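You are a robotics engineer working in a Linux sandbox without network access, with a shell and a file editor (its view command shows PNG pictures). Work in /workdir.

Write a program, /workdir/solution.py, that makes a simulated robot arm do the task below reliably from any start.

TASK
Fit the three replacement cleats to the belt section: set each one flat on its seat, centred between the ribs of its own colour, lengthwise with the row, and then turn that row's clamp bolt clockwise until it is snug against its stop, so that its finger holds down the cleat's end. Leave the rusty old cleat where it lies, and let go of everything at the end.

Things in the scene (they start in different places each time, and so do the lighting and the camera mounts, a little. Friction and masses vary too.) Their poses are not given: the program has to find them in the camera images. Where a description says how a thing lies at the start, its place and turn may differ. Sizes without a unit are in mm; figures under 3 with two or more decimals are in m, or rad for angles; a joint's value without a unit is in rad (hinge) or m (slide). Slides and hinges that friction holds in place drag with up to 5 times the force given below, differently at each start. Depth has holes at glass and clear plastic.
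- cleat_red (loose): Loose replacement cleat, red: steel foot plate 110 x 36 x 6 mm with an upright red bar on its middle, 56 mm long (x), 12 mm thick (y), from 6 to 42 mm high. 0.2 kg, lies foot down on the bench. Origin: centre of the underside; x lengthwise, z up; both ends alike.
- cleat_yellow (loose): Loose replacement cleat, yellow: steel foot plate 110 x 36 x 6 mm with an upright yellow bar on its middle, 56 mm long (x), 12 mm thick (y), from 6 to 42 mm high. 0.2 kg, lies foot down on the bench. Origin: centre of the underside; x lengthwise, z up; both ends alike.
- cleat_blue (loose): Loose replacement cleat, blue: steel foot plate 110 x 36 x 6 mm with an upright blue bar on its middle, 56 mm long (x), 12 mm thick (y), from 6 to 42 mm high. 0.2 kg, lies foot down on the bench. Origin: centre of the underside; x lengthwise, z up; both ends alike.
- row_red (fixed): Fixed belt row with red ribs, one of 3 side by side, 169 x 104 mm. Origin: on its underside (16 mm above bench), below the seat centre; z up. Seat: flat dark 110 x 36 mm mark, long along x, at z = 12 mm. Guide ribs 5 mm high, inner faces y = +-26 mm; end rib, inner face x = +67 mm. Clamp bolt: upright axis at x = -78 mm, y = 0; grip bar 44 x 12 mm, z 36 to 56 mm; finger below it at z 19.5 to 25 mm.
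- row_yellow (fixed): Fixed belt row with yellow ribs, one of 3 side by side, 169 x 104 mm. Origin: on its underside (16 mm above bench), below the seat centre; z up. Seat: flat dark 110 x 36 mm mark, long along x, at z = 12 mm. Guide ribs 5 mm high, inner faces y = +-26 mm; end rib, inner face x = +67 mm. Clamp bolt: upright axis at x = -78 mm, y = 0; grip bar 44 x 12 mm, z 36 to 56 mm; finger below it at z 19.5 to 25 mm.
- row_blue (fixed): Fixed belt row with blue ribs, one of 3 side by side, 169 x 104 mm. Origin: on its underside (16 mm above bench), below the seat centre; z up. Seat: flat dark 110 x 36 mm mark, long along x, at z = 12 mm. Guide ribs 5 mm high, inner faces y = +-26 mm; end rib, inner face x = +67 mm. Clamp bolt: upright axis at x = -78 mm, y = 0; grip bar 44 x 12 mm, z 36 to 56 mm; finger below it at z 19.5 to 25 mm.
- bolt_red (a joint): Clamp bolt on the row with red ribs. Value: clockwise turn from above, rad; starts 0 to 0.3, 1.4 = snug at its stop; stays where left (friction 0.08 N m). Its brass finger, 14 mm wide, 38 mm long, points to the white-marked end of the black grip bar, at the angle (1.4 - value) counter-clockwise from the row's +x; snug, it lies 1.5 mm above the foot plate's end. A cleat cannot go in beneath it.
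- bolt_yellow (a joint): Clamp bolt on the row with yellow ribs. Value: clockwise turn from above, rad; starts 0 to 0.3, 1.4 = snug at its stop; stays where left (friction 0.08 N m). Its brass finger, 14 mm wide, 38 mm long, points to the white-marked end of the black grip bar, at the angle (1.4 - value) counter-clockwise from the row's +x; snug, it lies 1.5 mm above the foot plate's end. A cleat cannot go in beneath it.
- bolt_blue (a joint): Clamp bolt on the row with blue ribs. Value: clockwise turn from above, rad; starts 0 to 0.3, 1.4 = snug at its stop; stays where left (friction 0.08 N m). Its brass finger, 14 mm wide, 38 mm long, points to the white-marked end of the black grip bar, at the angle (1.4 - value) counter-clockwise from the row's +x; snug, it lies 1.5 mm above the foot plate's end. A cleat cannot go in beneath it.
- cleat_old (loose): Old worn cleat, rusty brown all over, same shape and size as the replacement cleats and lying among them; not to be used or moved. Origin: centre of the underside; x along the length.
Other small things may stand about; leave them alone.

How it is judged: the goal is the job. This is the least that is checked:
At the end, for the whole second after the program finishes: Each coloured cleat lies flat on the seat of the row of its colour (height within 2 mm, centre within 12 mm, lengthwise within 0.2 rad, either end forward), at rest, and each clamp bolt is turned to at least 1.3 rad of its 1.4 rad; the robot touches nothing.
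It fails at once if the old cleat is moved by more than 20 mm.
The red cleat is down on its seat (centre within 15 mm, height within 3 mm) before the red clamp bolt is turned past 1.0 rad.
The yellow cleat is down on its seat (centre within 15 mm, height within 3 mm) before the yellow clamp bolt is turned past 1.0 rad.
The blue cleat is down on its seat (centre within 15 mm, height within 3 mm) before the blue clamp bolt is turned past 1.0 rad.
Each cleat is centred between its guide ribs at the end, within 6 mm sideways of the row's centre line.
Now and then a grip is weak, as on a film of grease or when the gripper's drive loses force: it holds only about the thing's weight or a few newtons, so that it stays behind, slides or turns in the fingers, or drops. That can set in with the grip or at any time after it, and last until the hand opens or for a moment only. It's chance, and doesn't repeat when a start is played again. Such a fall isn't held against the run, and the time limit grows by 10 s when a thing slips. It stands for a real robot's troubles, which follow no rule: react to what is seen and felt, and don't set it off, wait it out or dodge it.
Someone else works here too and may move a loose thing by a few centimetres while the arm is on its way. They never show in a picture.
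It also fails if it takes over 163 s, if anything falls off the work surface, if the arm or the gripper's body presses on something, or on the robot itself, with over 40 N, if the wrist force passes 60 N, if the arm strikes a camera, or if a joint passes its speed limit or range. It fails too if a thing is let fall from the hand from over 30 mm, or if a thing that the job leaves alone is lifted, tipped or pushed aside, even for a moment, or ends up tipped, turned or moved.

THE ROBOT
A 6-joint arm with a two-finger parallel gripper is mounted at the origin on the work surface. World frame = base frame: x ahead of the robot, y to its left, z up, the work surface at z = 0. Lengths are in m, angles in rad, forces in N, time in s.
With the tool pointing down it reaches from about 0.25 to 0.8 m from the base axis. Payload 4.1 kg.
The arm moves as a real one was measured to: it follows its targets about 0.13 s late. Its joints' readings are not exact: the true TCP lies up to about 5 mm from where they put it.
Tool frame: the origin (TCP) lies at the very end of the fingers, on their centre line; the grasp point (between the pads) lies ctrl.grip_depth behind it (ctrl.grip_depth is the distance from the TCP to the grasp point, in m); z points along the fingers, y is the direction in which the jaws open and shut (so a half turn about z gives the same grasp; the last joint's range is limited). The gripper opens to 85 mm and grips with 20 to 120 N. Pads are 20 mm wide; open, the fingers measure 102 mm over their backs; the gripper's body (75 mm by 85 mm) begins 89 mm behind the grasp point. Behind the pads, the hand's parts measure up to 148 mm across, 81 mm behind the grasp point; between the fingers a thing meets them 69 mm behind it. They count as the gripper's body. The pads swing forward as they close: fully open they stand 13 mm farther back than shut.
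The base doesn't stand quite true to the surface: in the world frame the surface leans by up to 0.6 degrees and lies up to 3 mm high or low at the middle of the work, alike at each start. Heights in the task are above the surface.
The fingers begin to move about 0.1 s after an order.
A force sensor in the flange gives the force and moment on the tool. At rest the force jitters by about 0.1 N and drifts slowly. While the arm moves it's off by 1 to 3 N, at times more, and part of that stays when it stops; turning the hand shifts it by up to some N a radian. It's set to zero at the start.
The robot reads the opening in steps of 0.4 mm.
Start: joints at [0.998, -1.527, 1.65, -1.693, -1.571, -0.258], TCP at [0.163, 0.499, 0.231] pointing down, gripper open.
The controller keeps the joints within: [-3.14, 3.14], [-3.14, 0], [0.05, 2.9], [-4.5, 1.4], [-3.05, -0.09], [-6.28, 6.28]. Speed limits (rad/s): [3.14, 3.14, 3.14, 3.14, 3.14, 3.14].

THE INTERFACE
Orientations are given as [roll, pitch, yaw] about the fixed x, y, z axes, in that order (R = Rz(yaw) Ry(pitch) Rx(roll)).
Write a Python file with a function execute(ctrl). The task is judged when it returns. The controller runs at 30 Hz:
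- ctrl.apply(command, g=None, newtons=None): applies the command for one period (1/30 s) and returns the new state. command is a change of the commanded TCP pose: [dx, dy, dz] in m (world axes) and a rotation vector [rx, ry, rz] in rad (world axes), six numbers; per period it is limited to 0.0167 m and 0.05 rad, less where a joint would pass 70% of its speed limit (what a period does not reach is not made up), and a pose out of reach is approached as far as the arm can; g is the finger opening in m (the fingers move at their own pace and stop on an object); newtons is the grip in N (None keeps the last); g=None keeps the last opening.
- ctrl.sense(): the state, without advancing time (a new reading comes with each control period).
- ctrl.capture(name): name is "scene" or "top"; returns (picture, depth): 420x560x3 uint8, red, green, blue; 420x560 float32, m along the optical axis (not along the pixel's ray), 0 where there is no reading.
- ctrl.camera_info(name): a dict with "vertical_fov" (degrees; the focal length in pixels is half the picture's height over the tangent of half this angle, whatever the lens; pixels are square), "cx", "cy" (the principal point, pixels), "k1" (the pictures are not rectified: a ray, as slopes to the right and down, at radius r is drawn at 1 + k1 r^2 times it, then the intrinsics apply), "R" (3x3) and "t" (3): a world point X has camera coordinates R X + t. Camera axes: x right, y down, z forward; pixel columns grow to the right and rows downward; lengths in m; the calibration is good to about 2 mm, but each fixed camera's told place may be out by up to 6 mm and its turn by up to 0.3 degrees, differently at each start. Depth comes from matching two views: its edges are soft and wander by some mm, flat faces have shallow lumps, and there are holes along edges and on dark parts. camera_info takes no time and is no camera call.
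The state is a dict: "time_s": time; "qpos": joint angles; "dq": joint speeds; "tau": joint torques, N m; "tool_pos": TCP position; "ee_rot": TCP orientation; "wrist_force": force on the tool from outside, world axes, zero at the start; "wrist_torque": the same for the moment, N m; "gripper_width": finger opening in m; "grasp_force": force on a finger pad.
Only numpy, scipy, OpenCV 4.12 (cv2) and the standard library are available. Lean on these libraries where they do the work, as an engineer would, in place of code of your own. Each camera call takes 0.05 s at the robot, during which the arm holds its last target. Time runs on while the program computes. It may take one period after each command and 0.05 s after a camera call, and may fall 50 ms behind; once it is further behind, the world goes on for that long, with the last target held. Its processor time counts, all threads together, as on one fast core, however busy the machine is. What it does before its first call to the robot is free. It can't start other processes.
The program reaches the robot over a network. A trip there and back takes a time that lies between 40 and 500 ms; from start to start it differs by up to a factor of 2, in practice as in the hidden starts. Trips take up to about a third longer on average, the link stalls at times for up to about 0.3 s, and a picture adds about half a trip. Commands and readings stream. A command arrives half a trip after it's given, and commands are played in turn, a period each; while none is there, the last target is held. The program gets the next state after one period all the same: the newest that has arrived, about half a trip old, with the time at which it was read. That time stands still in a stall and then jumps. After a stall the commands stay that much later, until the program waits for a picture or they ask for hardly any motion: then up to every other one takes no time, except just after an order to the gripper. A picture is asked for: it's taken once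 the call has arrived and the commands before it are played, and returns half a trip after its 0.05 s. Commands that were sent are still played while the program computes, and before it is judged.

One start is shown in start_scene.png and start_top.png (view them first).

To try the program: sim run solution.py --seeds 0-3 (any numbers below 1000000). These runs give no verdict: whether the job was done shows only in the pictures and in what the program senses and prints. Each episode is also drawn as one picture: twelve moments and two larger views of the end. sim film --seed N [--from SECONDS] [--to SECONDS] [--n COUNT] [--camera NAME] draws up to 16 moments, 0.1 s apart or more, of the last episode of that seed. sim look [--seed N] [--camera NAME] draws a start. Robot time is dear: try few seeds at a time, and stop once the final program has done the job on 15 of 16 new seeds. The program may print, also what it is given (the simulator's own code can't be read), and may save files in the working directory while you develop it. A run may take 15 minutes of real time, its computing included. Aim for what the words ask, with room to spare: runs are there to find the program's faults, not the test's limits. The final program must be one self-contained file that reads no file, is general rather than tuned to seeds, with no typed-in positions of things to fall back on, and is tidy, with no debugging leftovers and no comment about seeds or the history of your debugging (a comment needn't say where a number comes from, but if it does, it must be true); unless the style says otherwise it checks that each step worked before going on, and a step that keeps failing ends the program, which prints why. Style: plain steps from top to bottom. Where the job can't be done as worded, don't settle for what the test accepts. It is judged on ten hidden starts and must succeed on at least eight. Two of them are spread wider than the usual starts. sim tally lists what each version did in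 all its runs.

View /workdir/start_scene.png

View /workdir/start_top.png

```bash
cd /workdir; ls -la; sim --help; sim run --help; sim look --help; sim film --help; nproc; python3 -c "import cv2,scipy,numpy;print(cv2.__version__,scipy.__version__,numpy.__version__)"
```

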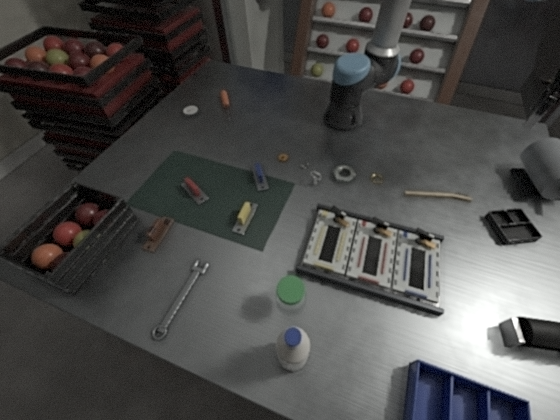

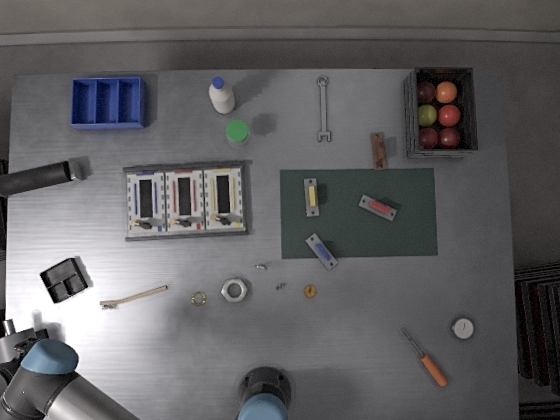

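```text
total 652
drwxr-xr-x  3 agent agent   4096 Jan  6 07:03 .
drwxr-xr-x 23 root  root    4096 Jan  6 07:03 ..
drwxr-xr-x  2 agent agent   4096 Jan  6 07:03 pics
-rw-r--r--  1 agent agent 345838 Jan  1  1970 start_scene.png
-rw-r--r--  1 agent agent 304458 Jan  1  1970 start_top.png
usage: sim [-h] {run,look,film,tally} ...

positional arguments:
  {run,look,film,tally}

options:
  -h, --help            show this help message and exit
usage: sim run [-h] [--seeds SEEDS] [--film] program

positional arguments:
  program

options:
  -h, --help     show this help message and exit
  --seeds SEEDS
  --film
usage: sim look [-h] [--seed SEED] [--camera CAMERA]

options:
  -h, --help       show this help message and exit
  --seed SEED
  --camera CAMERA
usage: sim film [-h] [--seed SEED] [--from START] [--to STOP] [--n N]
                [--camera CAMERA]

options:
  -h, --help       show this help message and exit
  --seed SEED
  --from START
  --to STOP
  --n N
  --camera CAMERA
4
4.12.0 1.16.1 2.3.5
```

```bash
cd /workdir; mkdir -p data; cat > grab.py <<'E'
import numpy as np, pickle, time, os
def execute(ctrl):
    d={'s':ctrl.sense(),'gd':ctrl.grip_depth}
    for n in('top','scene'):
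        d[n]=[ctrl.capture(n) for _ in range(3)]
        d[n+'_i']=ctrl.camera_info(n)
    print(d['s'],d['gd'],d['top_i'],d['scene_i'],ctrl.sense()['time_s'])
    k=len(os.listdir('data'))
    pickle.dump(d,open('data/g%d_%d.pkl'%(k,os.getpid()),'wb'))
E
sim run grab.py --seeds 0-5; ls data pics; sim look --seed 6; sim tally
```

```text
seed 0: ran (2.82 s)
  peaks (forces smoothed over 0.04 s; joint_speed as a share of its limit): {'wrist_N': 0.02, 'joint_speed': 0.0}
  printed:
    {'time_s': 0.0, 'qpos': array([ 0.997896, -1.527108,  1.649616, -1.6932  , -1.5708  , -0.25812 ]), 'dq': array([ 2.92405584e-04, -3.68439742e-04, -1.20938354e-03, -3.37288876e-04,
           -1.01291767e-03,  6.29833006e-05]), 'tau': array([-2.08805865e-01, -2.50848733e+01, -2.29266351e+01, -2.52150652e+00,
           -1.66707278e-02,  8.83847953e-03]), 'tool_pos': array([0.16254735, 0.49918253, 0.23115494]), 'ee_rot': array([-3.14156957e+00,  1.01808248e-04,  1.25601600e+00]), 'wrist_force': array([0., 0., 0.]), 'wrist_torque': array([-4.78163545e-05, -6.72791384e-04,  4.06978505e-04]), 'grasp_force': 0.0, 'gripper_width': 0.08543200000000001} 0.0188 {'vertical_fov': 53.07378789641634, 'cx': 281.6314273675123, 'cy': 213.9935137339109, 'k1': -0.0608489203395068, 'R': array([[-0.00736283, -0.99996073, -0.00493185],
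           [-0.99760366,  0.0076846 , -0.06875965],
           [ 0.06879485,  0.00441377, -0.99762106]]), 't': array([-0.04810197,  0.52782824,  1.15489979])} {'vertical_fov': 74.0, 'cx': 288.1842269706934, 'cy': 206.02404509155747, 'k1': -0.012359854299592648, 'R': array([[-0.38173657,  0.92412549,  0.01640961],
           [ 0.76435595,  0.32562151, -0.55653447],
           [-0.51965101, -0.19990678, -0.83066245]]), 't': array([ 0.22935026, -0.35460704,  1.0741596 ])} 1.4333
seed 1: ran (2.75 s)
  peaks (forces smoothed over 0.04 s; joint_speed as a share of its limit): {'wrist_N': 0.02, 'joint_speed': 0.0}
  printed:
    {'time_s': 0.0, 'qpos': array([ 0.997896, -1.527096,  1.649604, -1.693212, -1.5708  , -0.258096]), 'dq': array([-3.14102667e-04,  5.91062751e-05, -1.08002579e-03, -8.76649618e-06,
            6.74805471e-04,  8.28257430e-04]), 'tau': array([-2.04008078e-01, -2.51138855e+01, -2.29156849e+01, -2.51822085e+00,
            7.77772758e-03,  2.05917458e-02]), 'tool_pos': array([0.16255211, 0.49918993, 0.23115592]), 'ee_rot': array([-3.14157264e+00,  9.02062690e-05,  1.25599200e+00]), 'wrist_force': array([0., 0., 0.]), 'wrist_torque': array([0.00779803, 0.00519839, 0.00293839]), 'grasp_force': 0.0, 'gripper_width': 0.08543200000000001} 0.0188 {'vertical_fov': 53.07378789641634, 'cx': 281.6314273675123, 'cy': 213.9935137339109, 'k1': -0.0608489203395068, 'R': array([[-0.02017484, -0.99975223, -0.00940484],
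           [-0.99670305,  0.02085093, -0.0784109 ],
           [ 0.07858757,  0.00779191, -0.99687676]]), 't': array([-0.02678135,  0.52380915,  1.17231528])} {'vertical_fov': 74.0, 'cx': 288.1842269706934, 'cy': 206.02404509155747, 'k1': -0.012359854299592648, 'R': array([[-0.31427626,  0.94920912,  0.01524756],
           [ 0.77814343,  0.2667716 , -0.56861737],
           [-0.54380441, -0.16683815, -0.82246082]]), 't': array([ 0.1867819 , -0.37016169,  1.05285537])} 1.3917
seed 2: ran (2.63 s)
  peaks (forces smoothed over 0.04 s; joint_speed as a share of its limit): {'wrist_N': 0.02, 'joint_speed': 0.0}
  printed:
    {'time_s': 0.0, 'qpos': array([ 0.997908, -1.527096,  1.649604, -1.6932  , -1.570812, -0.258084]), 'dq': array([-0.00042348, -0.00048849,  0.00022666,  0.00034418,  0.00024983,
           -0.00058192]), 'tau': array([-2.08726385e-01, -2.51333878e+01, -2.29274997e+01, -2.52194758e+00,
           -1.46631816e-02, -1.59484116e-02]), 'tool_pos': array([0.16254723, 0.49918676, 0.23115472]), 'ee_rot': array([-3.14158118e+00,  1.04871820e-04,  1.25599200e+00]), 'wrist_force': array([0., 0., 0.]), 'wrist_torque': array([-0.00011971,  0.00113288,  0.0008543 ]), 'grasp_force': 0.0, 'gripper_width': 0.08543200000000001} 0.0188 {'vertical_fov': 53.07378789641634, 'cx': 281.6314273675123, 'cy': 213.9935137339109, 'k1': -0.0608489203395068, 'R': array([[ 0.01475446, -0.99971702,  0.01865968],
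           [-0.99714186, -0.01609426, -0.0738179 ],
           [ 0.07409732, -0.01751721, -0.99709715]]), 't': array([-0.05907826,  0.52881592,  1.17809841])} {'vertical_fov': 74.0, 'cx': 288.1842269706934, 'cy': 206.02404509155747, 'k1': -0.012359854299592648, 'R': array([[-0.3907334 ,  0.92050029, -0.00257609],
           [ 0.75569531,  0.31917662, -0.57188364],
           [-0.52559682, -0.22540078, -0.82033071]]), 't': array([ 0.25285358, -0.35999989,  1.0752291 ])} 1.2667
seed 3: ran (2.37 s)
  peaks (forces smoothed over 0.04 s; joint_speed as a share of its limit): {'wrist_N': 0.02, 'joint_speed': 0.0}
  printed:
    {'time_s': 0.0, 'qpos': array([ 0.997908, -1.527096,  1.649604, -1.6932  , -1.570788, -0.258096]), 'dq': array([-0.00056791,  0.00034271, -0.00023509,  0.00051877, -0.00045487,
           -0.00037596]), 'tau': array([-2.27243890e-01, -2.51661536e+01, -2.29324841e+01, -2.49712602e+00,
           -4.22284701e-03, -3.18413972e-03]), 'tool_pos': array([0.16254101, 0.49919077, 0.23115472]), 'ee_rot': array([-3.14155797e+00,  9.87459205e-05,  1.25600400e+00]), 'wrist_force': array([0., 0., 0.]), 'wrist_torque': array([-0.00613896,  0.00096153,  0.00467988]), 'grasp_force': 0.0, 'gripper_width': 0.08543200000000001} 0.0188 {'vertical_fov': 53.07378789641634, 'cx': 281.6314273675123, 'cy': 213.9935137339109, 'k1': -0.0608489203395068, 'R': array([[ 0.02331246, -0.99959734, -0.01617697],
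           [-0.99876861, -0.02257821, -0.04417564],
           [ 0.0437926 ,  0.01718689, -0.9988928 ]]), 't': array([-0.03761746,  0.50600017,  1.19508831])} {'vertical_fov': 74.0, 'cx': 288.1842269706934, 'cy': 206.02404509155747, 'k1': -0.012359854299592648, 'R': array([[-0.36602588,  0.93059636,  0.00393374],
           [ 0.76679623,  0.30398914, -0.56534426],
           [-0.52730313, -0.20391425, -0.82484568]]), 't': array([ 0.23815653, -0.36697853,  1.07461806])} 1.0167
seed 4: ran (2.5 s)
  peaks (forces smoothed over 0.04 s; joint_speed as a share of its limit): {'wrist_N': 0.02, 'joint_speed': 0.0}
  printed:
    {'time_s': 0.0, 'qpos': array([ 0.997908, -1.527096,  1.649604, -1.693188, -1.5708  , -0.258096]), 'dq': array([-0.00024203,  0.00011219, -0.00058054, -0.00036376, -0.00068642,
            0.00027161]), 'tau': array([-2.12584824e-01, -2.51505541e+01, -2.29325832e+01, -2.51317382e+00,
           -3.44494380e-02, -1.21184006e-02]), 'tool_pos': array([0.16254211, 0.49918565, 0.23115352]), 'ee_rot': array([-3.14156651e+00,  1.13411334e-04,  1.25600400e+00]), 'wrist_force': array([0., 0., 0.]), 'wrist_torque': array([ 0.001089  , -0.0020368 ,  0.00953122]), 'grasp_force': 0.0, 'gripper_width': 0.08543200000000001} 0.0188 {'vertical_fov': 53.07378789641634, 'cx': 281.6314273675123, 'cy': 213.9935137339109, 'k1': -0.0608489203395068, 'R': array([[ 0.01189812, -0.99968425, -0.02213231],
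           [-0.9965578 , -0.01003905, -0.0822907 ],
           [ 0.08204253,  0.02303523, -0.99636259]]), 't': array([-0.03821966,  0.52820911,  1.17441313])} {'vertical_fov': 74.0, 'cx': 288.1842269706934, 'cy': 206.02404509155747, 'k1': -0.012359854299592648, 'R': array([[-0.34494849,  0.93860945,  0.00477904],
           [ 0.75652486,  0.28103715, -0.59049831],
           [-0.55559038, -0.20007604, -0.80702472]]), 't': array([ 0.19261511, -0.34312264,  1.0921084 ])} 1.15
seed 5: ran (2.61 s)
  peaks (forces smoothed over 0.04 s; joint_speed as a share of its limit): {'wrist_N': 0.02, 'joint_speed': 0.0}
  printed:
    {'time_s': 0.0, 'qpos': array([ 0.997908, -1.527108,  1.649604, -1.693212, -1.570788, -0.258108]), 'dq': array([ 9.21471841e-05,  8.30128199e-04, -7.58662942e-04, -7.55071076e-04,
           -1.12981881e-05,  4.91933053e-05]), 'tau': array([-2.10396388e-01, -2.51911037e+01, -2.29547434e+01, -2.50297643e+00,
           -4.03875517e-02,  1.02890007e-02]), 'tool_pos': array([0.16254257, 0.4991932 , 0.23116201]), 'ee_rot': array([-3.14156410e+00,  7.55405128e-05,  1.25601600e+00]), 'wrist_force': array([0., 0., 0.]), 'wrist_torque': array([-0.00917276, -0.00322616, -0.00078256]), 'grasp_force': 0.0, 'gripper_width': 0.08543200000000001} 0.0188 {'vertical_fov': 53.07378789641634, 'cx': 281.6314273675123, 'cy': 213.9935137339109, 'k1': -0.0608489203395068, 'R': array([[-0.01609314, -0.99981474,  0.01055901],
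           [-0.99783117,  0.01538529, -0.06400188],
           [ 0.06382757, -0.0115661 , -0.99789392]]), 't': array([-0.04052516,  0.51571973,  1.16957335])} {'vertical_fov': 74.0, 'cx': 288.1842269706934, 'cy': 206.02404509155747, 'k1': -0.012359854299592648, 'R': array([[-0.39217244,  0.91963312,  0.02181062],
           [ 0.7587123 ,  0.33677352, -0.55761926],
           [-0.52015038, -0.20213492, -0.82981026]]), 't': array([ 0.2495994 , -0.35859962,  1.06324951])} 1.25
6 run
data:
g0_895.pkl
g1_888.pkl
g2_887.pkl
g3_891.pkl
g4_1936.pkl
g5_1939.pkl

pics:
picture: /workdir/pics/look_1.png
version 1, grab.py: 6 runs, on seeds 0-5; peak wrist force 0 N, highest fall 0 mm, largest shift of a thing to be left alone 0 mm
The program as it stands hasn't run.
```

```bash
cd /workdir; cat > v1.py <<'E'
import pickle,glob,cv2,numpy as np
fs=sorted(glob.glob('data/g*'))
ims=[]
for f in fs:
    d=pickle.load(open(f,'rb')); ims.append(d['top'][0][0][...,::-1])
cv2.imwrite('pics/a.png',np.vstack([np.hstack(ims[:3]),np.hstack(ims[3:6])]))
ims=[]
for f in fs:
    d=pickle.load(open(f,'rb')); ims.append(d['scene'][0][0][...,::-1])
cv2.imwrite('pics/b.png',np.vstack([np.hstack(ims[:3]),np.hstack(ims[3:6])]))
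d=pickle.load(open(fs[0],'rb'))
im,de=d['top'][0]
c=cv2.resize(im[130:290,110:430,::-1],None,fx=5,fy=5,interpolation=cv2.INTER_CUBIC)
i=d['top_i'];f=210/np.tan(np.radians(i['vertical_fov']/2))
v,u=np.mgrid[:420,:560];x=(u-i['cx'])/f;y=(v-i['cy'])/f
s=1+i['k1']*(x*x+y*y);P=np.stack([x/s*de,y/s*de,de],-1);W=(P-i['t'])@i['R']
z=np.clip((W[...,2]+.01)/.08*255,0,255).astype(np.uint8);zc=cv2.applyColorMap(z,cv2.COLORMAP_TURBO);zc[de==0]=0
cv2.imwrite('pics/c.png',np.vstack([c,cv2.resize(zc[130:290,110:430],None,fx=5,fy=5,interpolation=cv2.INTER_NEAREST)]))
E
python3 v1.py
```

View /workdir/pics/a.png

View /workdir/pics/b.png

View /workdir/pics/c.png

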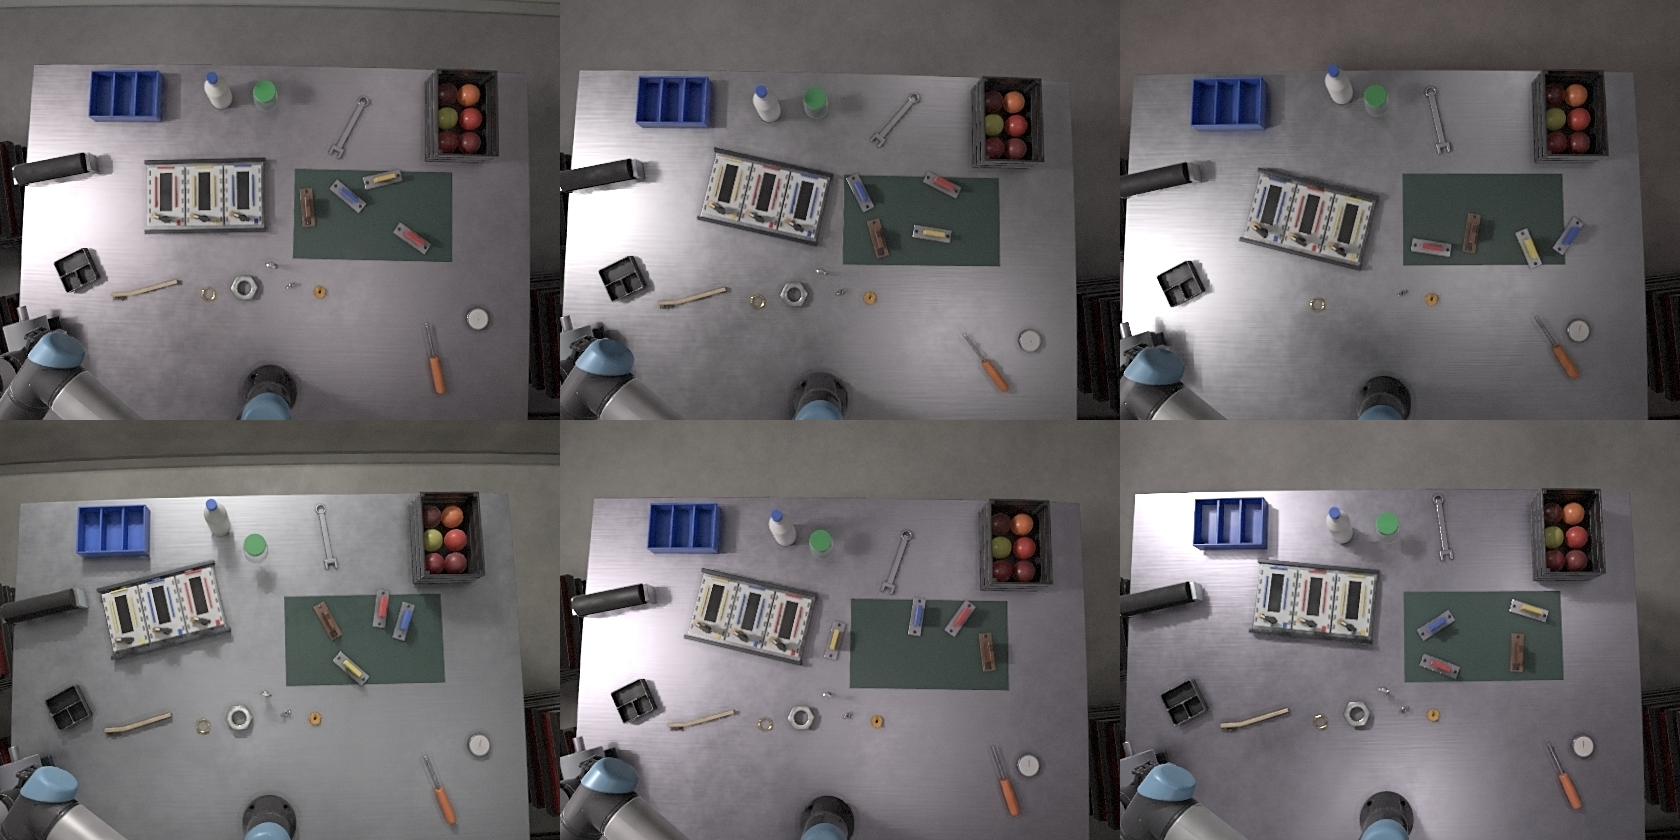

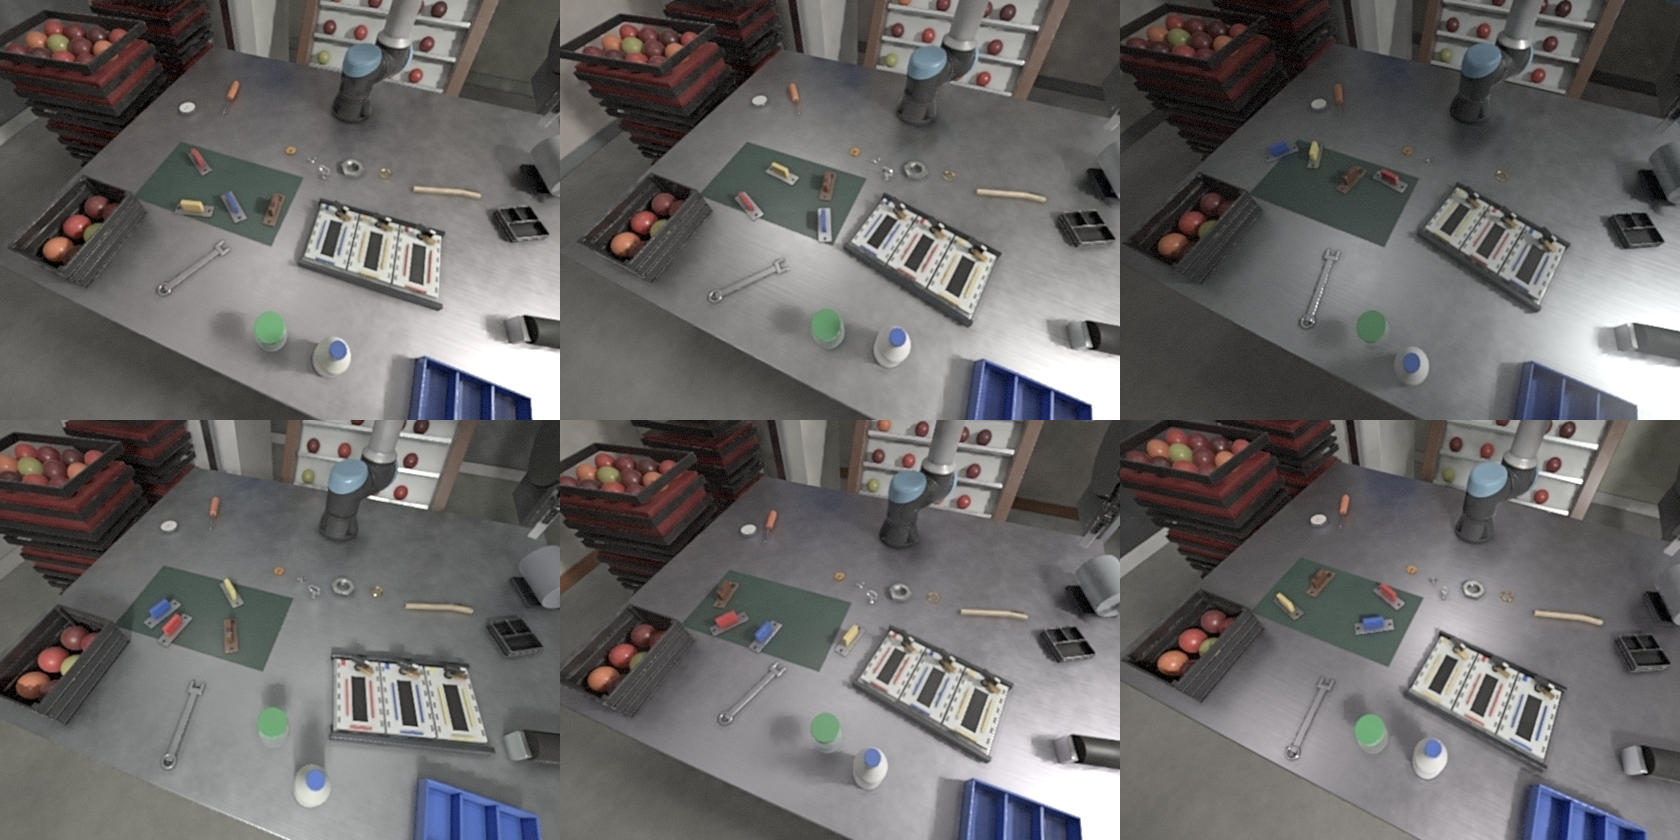

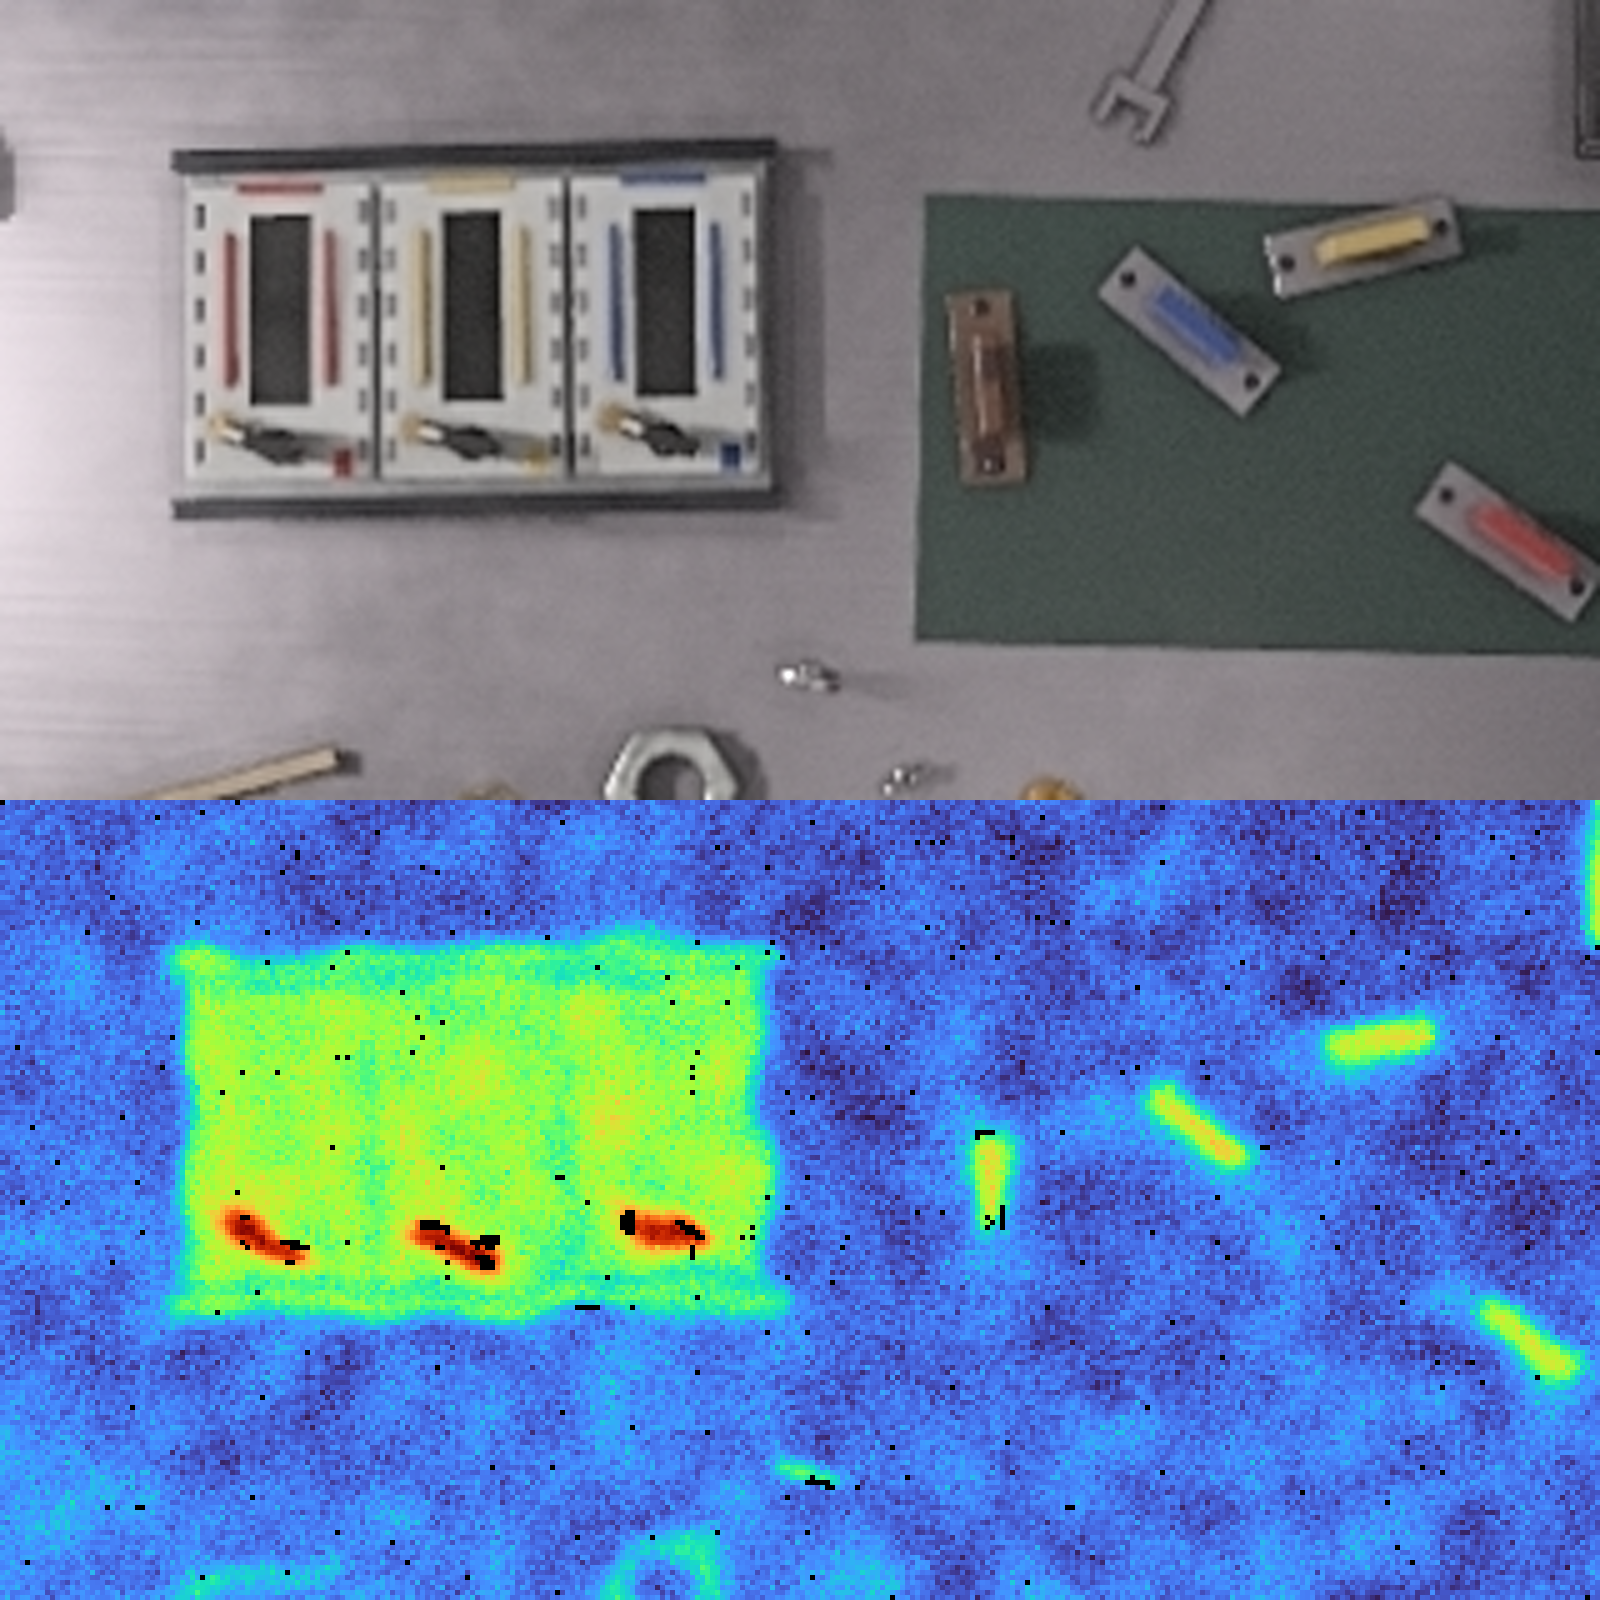

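```bash
cd /workdir; cat > v2.py <<'E'
import pickle,glob,cv2,numpy as np
fs=sorted(glob.glob('data/g*'))
def cloud(i,de):
    f=210/np.tan(np.radians(i['vertical_fov']/2))
    v,u=np.mgrid[:420,:560];x=(u-i['cx'])/f;y=(v-i['cy'])/f
    s=1
    for _ in range(5): s=1+i['k1']*(x*x+y*y)/s**2
    return (np.stack([x/s*de,y/s*de,de],-1)-i['t'])@i['R']
def proj(i,P):
    f=210/np.tan(np.radians(i['vertical_fov']/2))
    c=P@i['R'].T+i['t'];s=c[...,:2]/c[...,2:];s=s*(1+i['k1']*(s*s).sum(-1,keepdims=True));return s*f+[i['cx'],i['cy']]
out=[]
for f in fs:
    d=pickle.load(open(f,'rb'));row=[]
    for n in('top','scene'):
        i=d[n+'_i'];
        for k in range(2):
            W=cloud(i,d[n][k][1]).reshape(-1,3)
            W=W[(W[:,0]>.15)&(W[:,0]<.75)&(abs(W[:,1])<.5)&(abs(W[:,2])<.02)]
            A=np.c_[W[:,0]-.45,W[:,1],np.ones(len(W))];m=np.ones(len(W),bool)
            for _ in range(5):
                c=np.linalg.lstsq(A[m],W[m,2],rcond=None)[0];r=W[:,2]-A@c;m=abs(r)<.005
            print(f,n,(c*1000).round(1),(r[m].std()*1000).round(1),(-i['t']@i['R']).round(3))
        X,Y=np.meshgrid(np.arange(.65,.33,-.0005),np.arange(.42,-.06,-.0005),indexing='ij')
        uv=proj(i,np.stack([X,Y,.028+c[2]+c[0]*(X-.45)+c[1]*Y],-1)).astype(np.float32)
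        im=np.mean([a[0] for a in d[n]],0).astype(np.uint8)
        row.append(cv2.remap(im,uv[...,0],uv[...,1],cv2.INTER_CUBIC)[...,::-1])
    out.append(np.hstack(row))
    print([np.std(d['top'][0][j].astype(float)[150:250,150:400]-d['top'][1][j][150:250,150:400]) for j in (0,1)])
cv2.imwrite('pics/a.png',np.vstack([out[0],out[2]]))
E
python3 v2.py
```

View /workdir/pics/a.png

```text
data/g0_895.pkl top [-7.5  3.1  1.3] 2.4 [ 0.454 -0.047  1.216]
data/g0_895.pkl top [-8.   2.8  1.2] 2.4 [ 0.454 -0.047  1.216]
data/g0_895.pkl scene [-3.6  4.8  2. ] 1.8 [0.935 0.109 0.678]
data/g0_895.pkl scene [-3.8  4.7  2.1] 1.8 [0.935 0.109 0.678]
[np.float64(2.5296701365988414), np.float64(0.13762274569628666)]
data/g1_888.pkl top [-4.   6.6  0.7] 2.5 [ 0.441 -0.03   1.215]
data/g1_888.pkl top [-4.2  6.7  0.7] 2.5 [ 0.441 -0.03   1.215]
data/g1_888.pkl scene [-5.  12.6 -5.5] 1.9 [0.936 0.125 0.677]
data/g1_888.pkl scene [-4.8 12.4 -5.5] 1.8 [0.936 0.125 0.677]
[np.float64(2.8046540154694464), np.float64(0.14118496153612156)]
data/g2_887.pkl top [-7.4  7.6  9.5] 2.4 [ 0.447 -0.057  1.188]
data/g2_887.pkl top [-7.6  7.5  9.6] 2.4 [ 0.447 -0.057  1.188]
data/g2_887.pkl scene [-9.4 10.2  5.4] 1.8 [0.917 0.118 0.691]
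data/g2_887.pkl scene [-9.8 10.1  5.5] 1.8 [0.917 0.118 0.691]
[np.float64(2.79492854040234), np.float64(0.11783133574926608)]
data/g3_891.pkl top [-7.9 12.   5.4] 2.4 [ 0.429 -0.047  1.209]
data/g3_891.pkl top [-8.2 11.9  5.4] 2.5 [ 0.429 -0.047  1.209]
data/g3_891.pkl scene [-3.5  9.7 -4.9] 1.8 [0.919 0.097 0.653]
data/g3_891.pkl scene [-4.   9.8 -5. ] 1.8 [0.919 0.097 0.653]
[np.float64(2.29966679368024), np.float64(0.12884879454360534)]
data/g4_1936.pkl top [-8.2  6.4  3.4] 2.5 [ 0.43  -0.06   1.213]
data/g4_1936.pkl top [-8.2  6.8  3.6] 2.4 [ 0.43  -0.06   1.213]
data/g4_1936.pkl scene [-7.6  8.2  5.6] 1.8 [0.933 0.134 0.678]
data/g4_1936.pkl scene [-7.4  8.2  5.6] 1.8 [0.933 0.134 0.678]
[np.float64(2.493009362160965), np.float64(0.12040925325510746)]
data/g5_1939.pkl top [-5.7  7.4  0.4] 2.4 [ 0.439 -0.035  1.201]
data/g5_1939.pkl top [-5.   7.1  0.5] 2.4 [ 0.439 -0.035  1.201]
data/g5_1939.pkl scene [-8.6  5.4  0.8] 1.8 [0.923 0.106 0.677]
data/g5_1939.pkl scene [-8.2  5.   0.8] 1.8 [0.923 0.106 0.677]
[np.float64(2.5235247272196264), np.float64(0.1207128866077662)]
```

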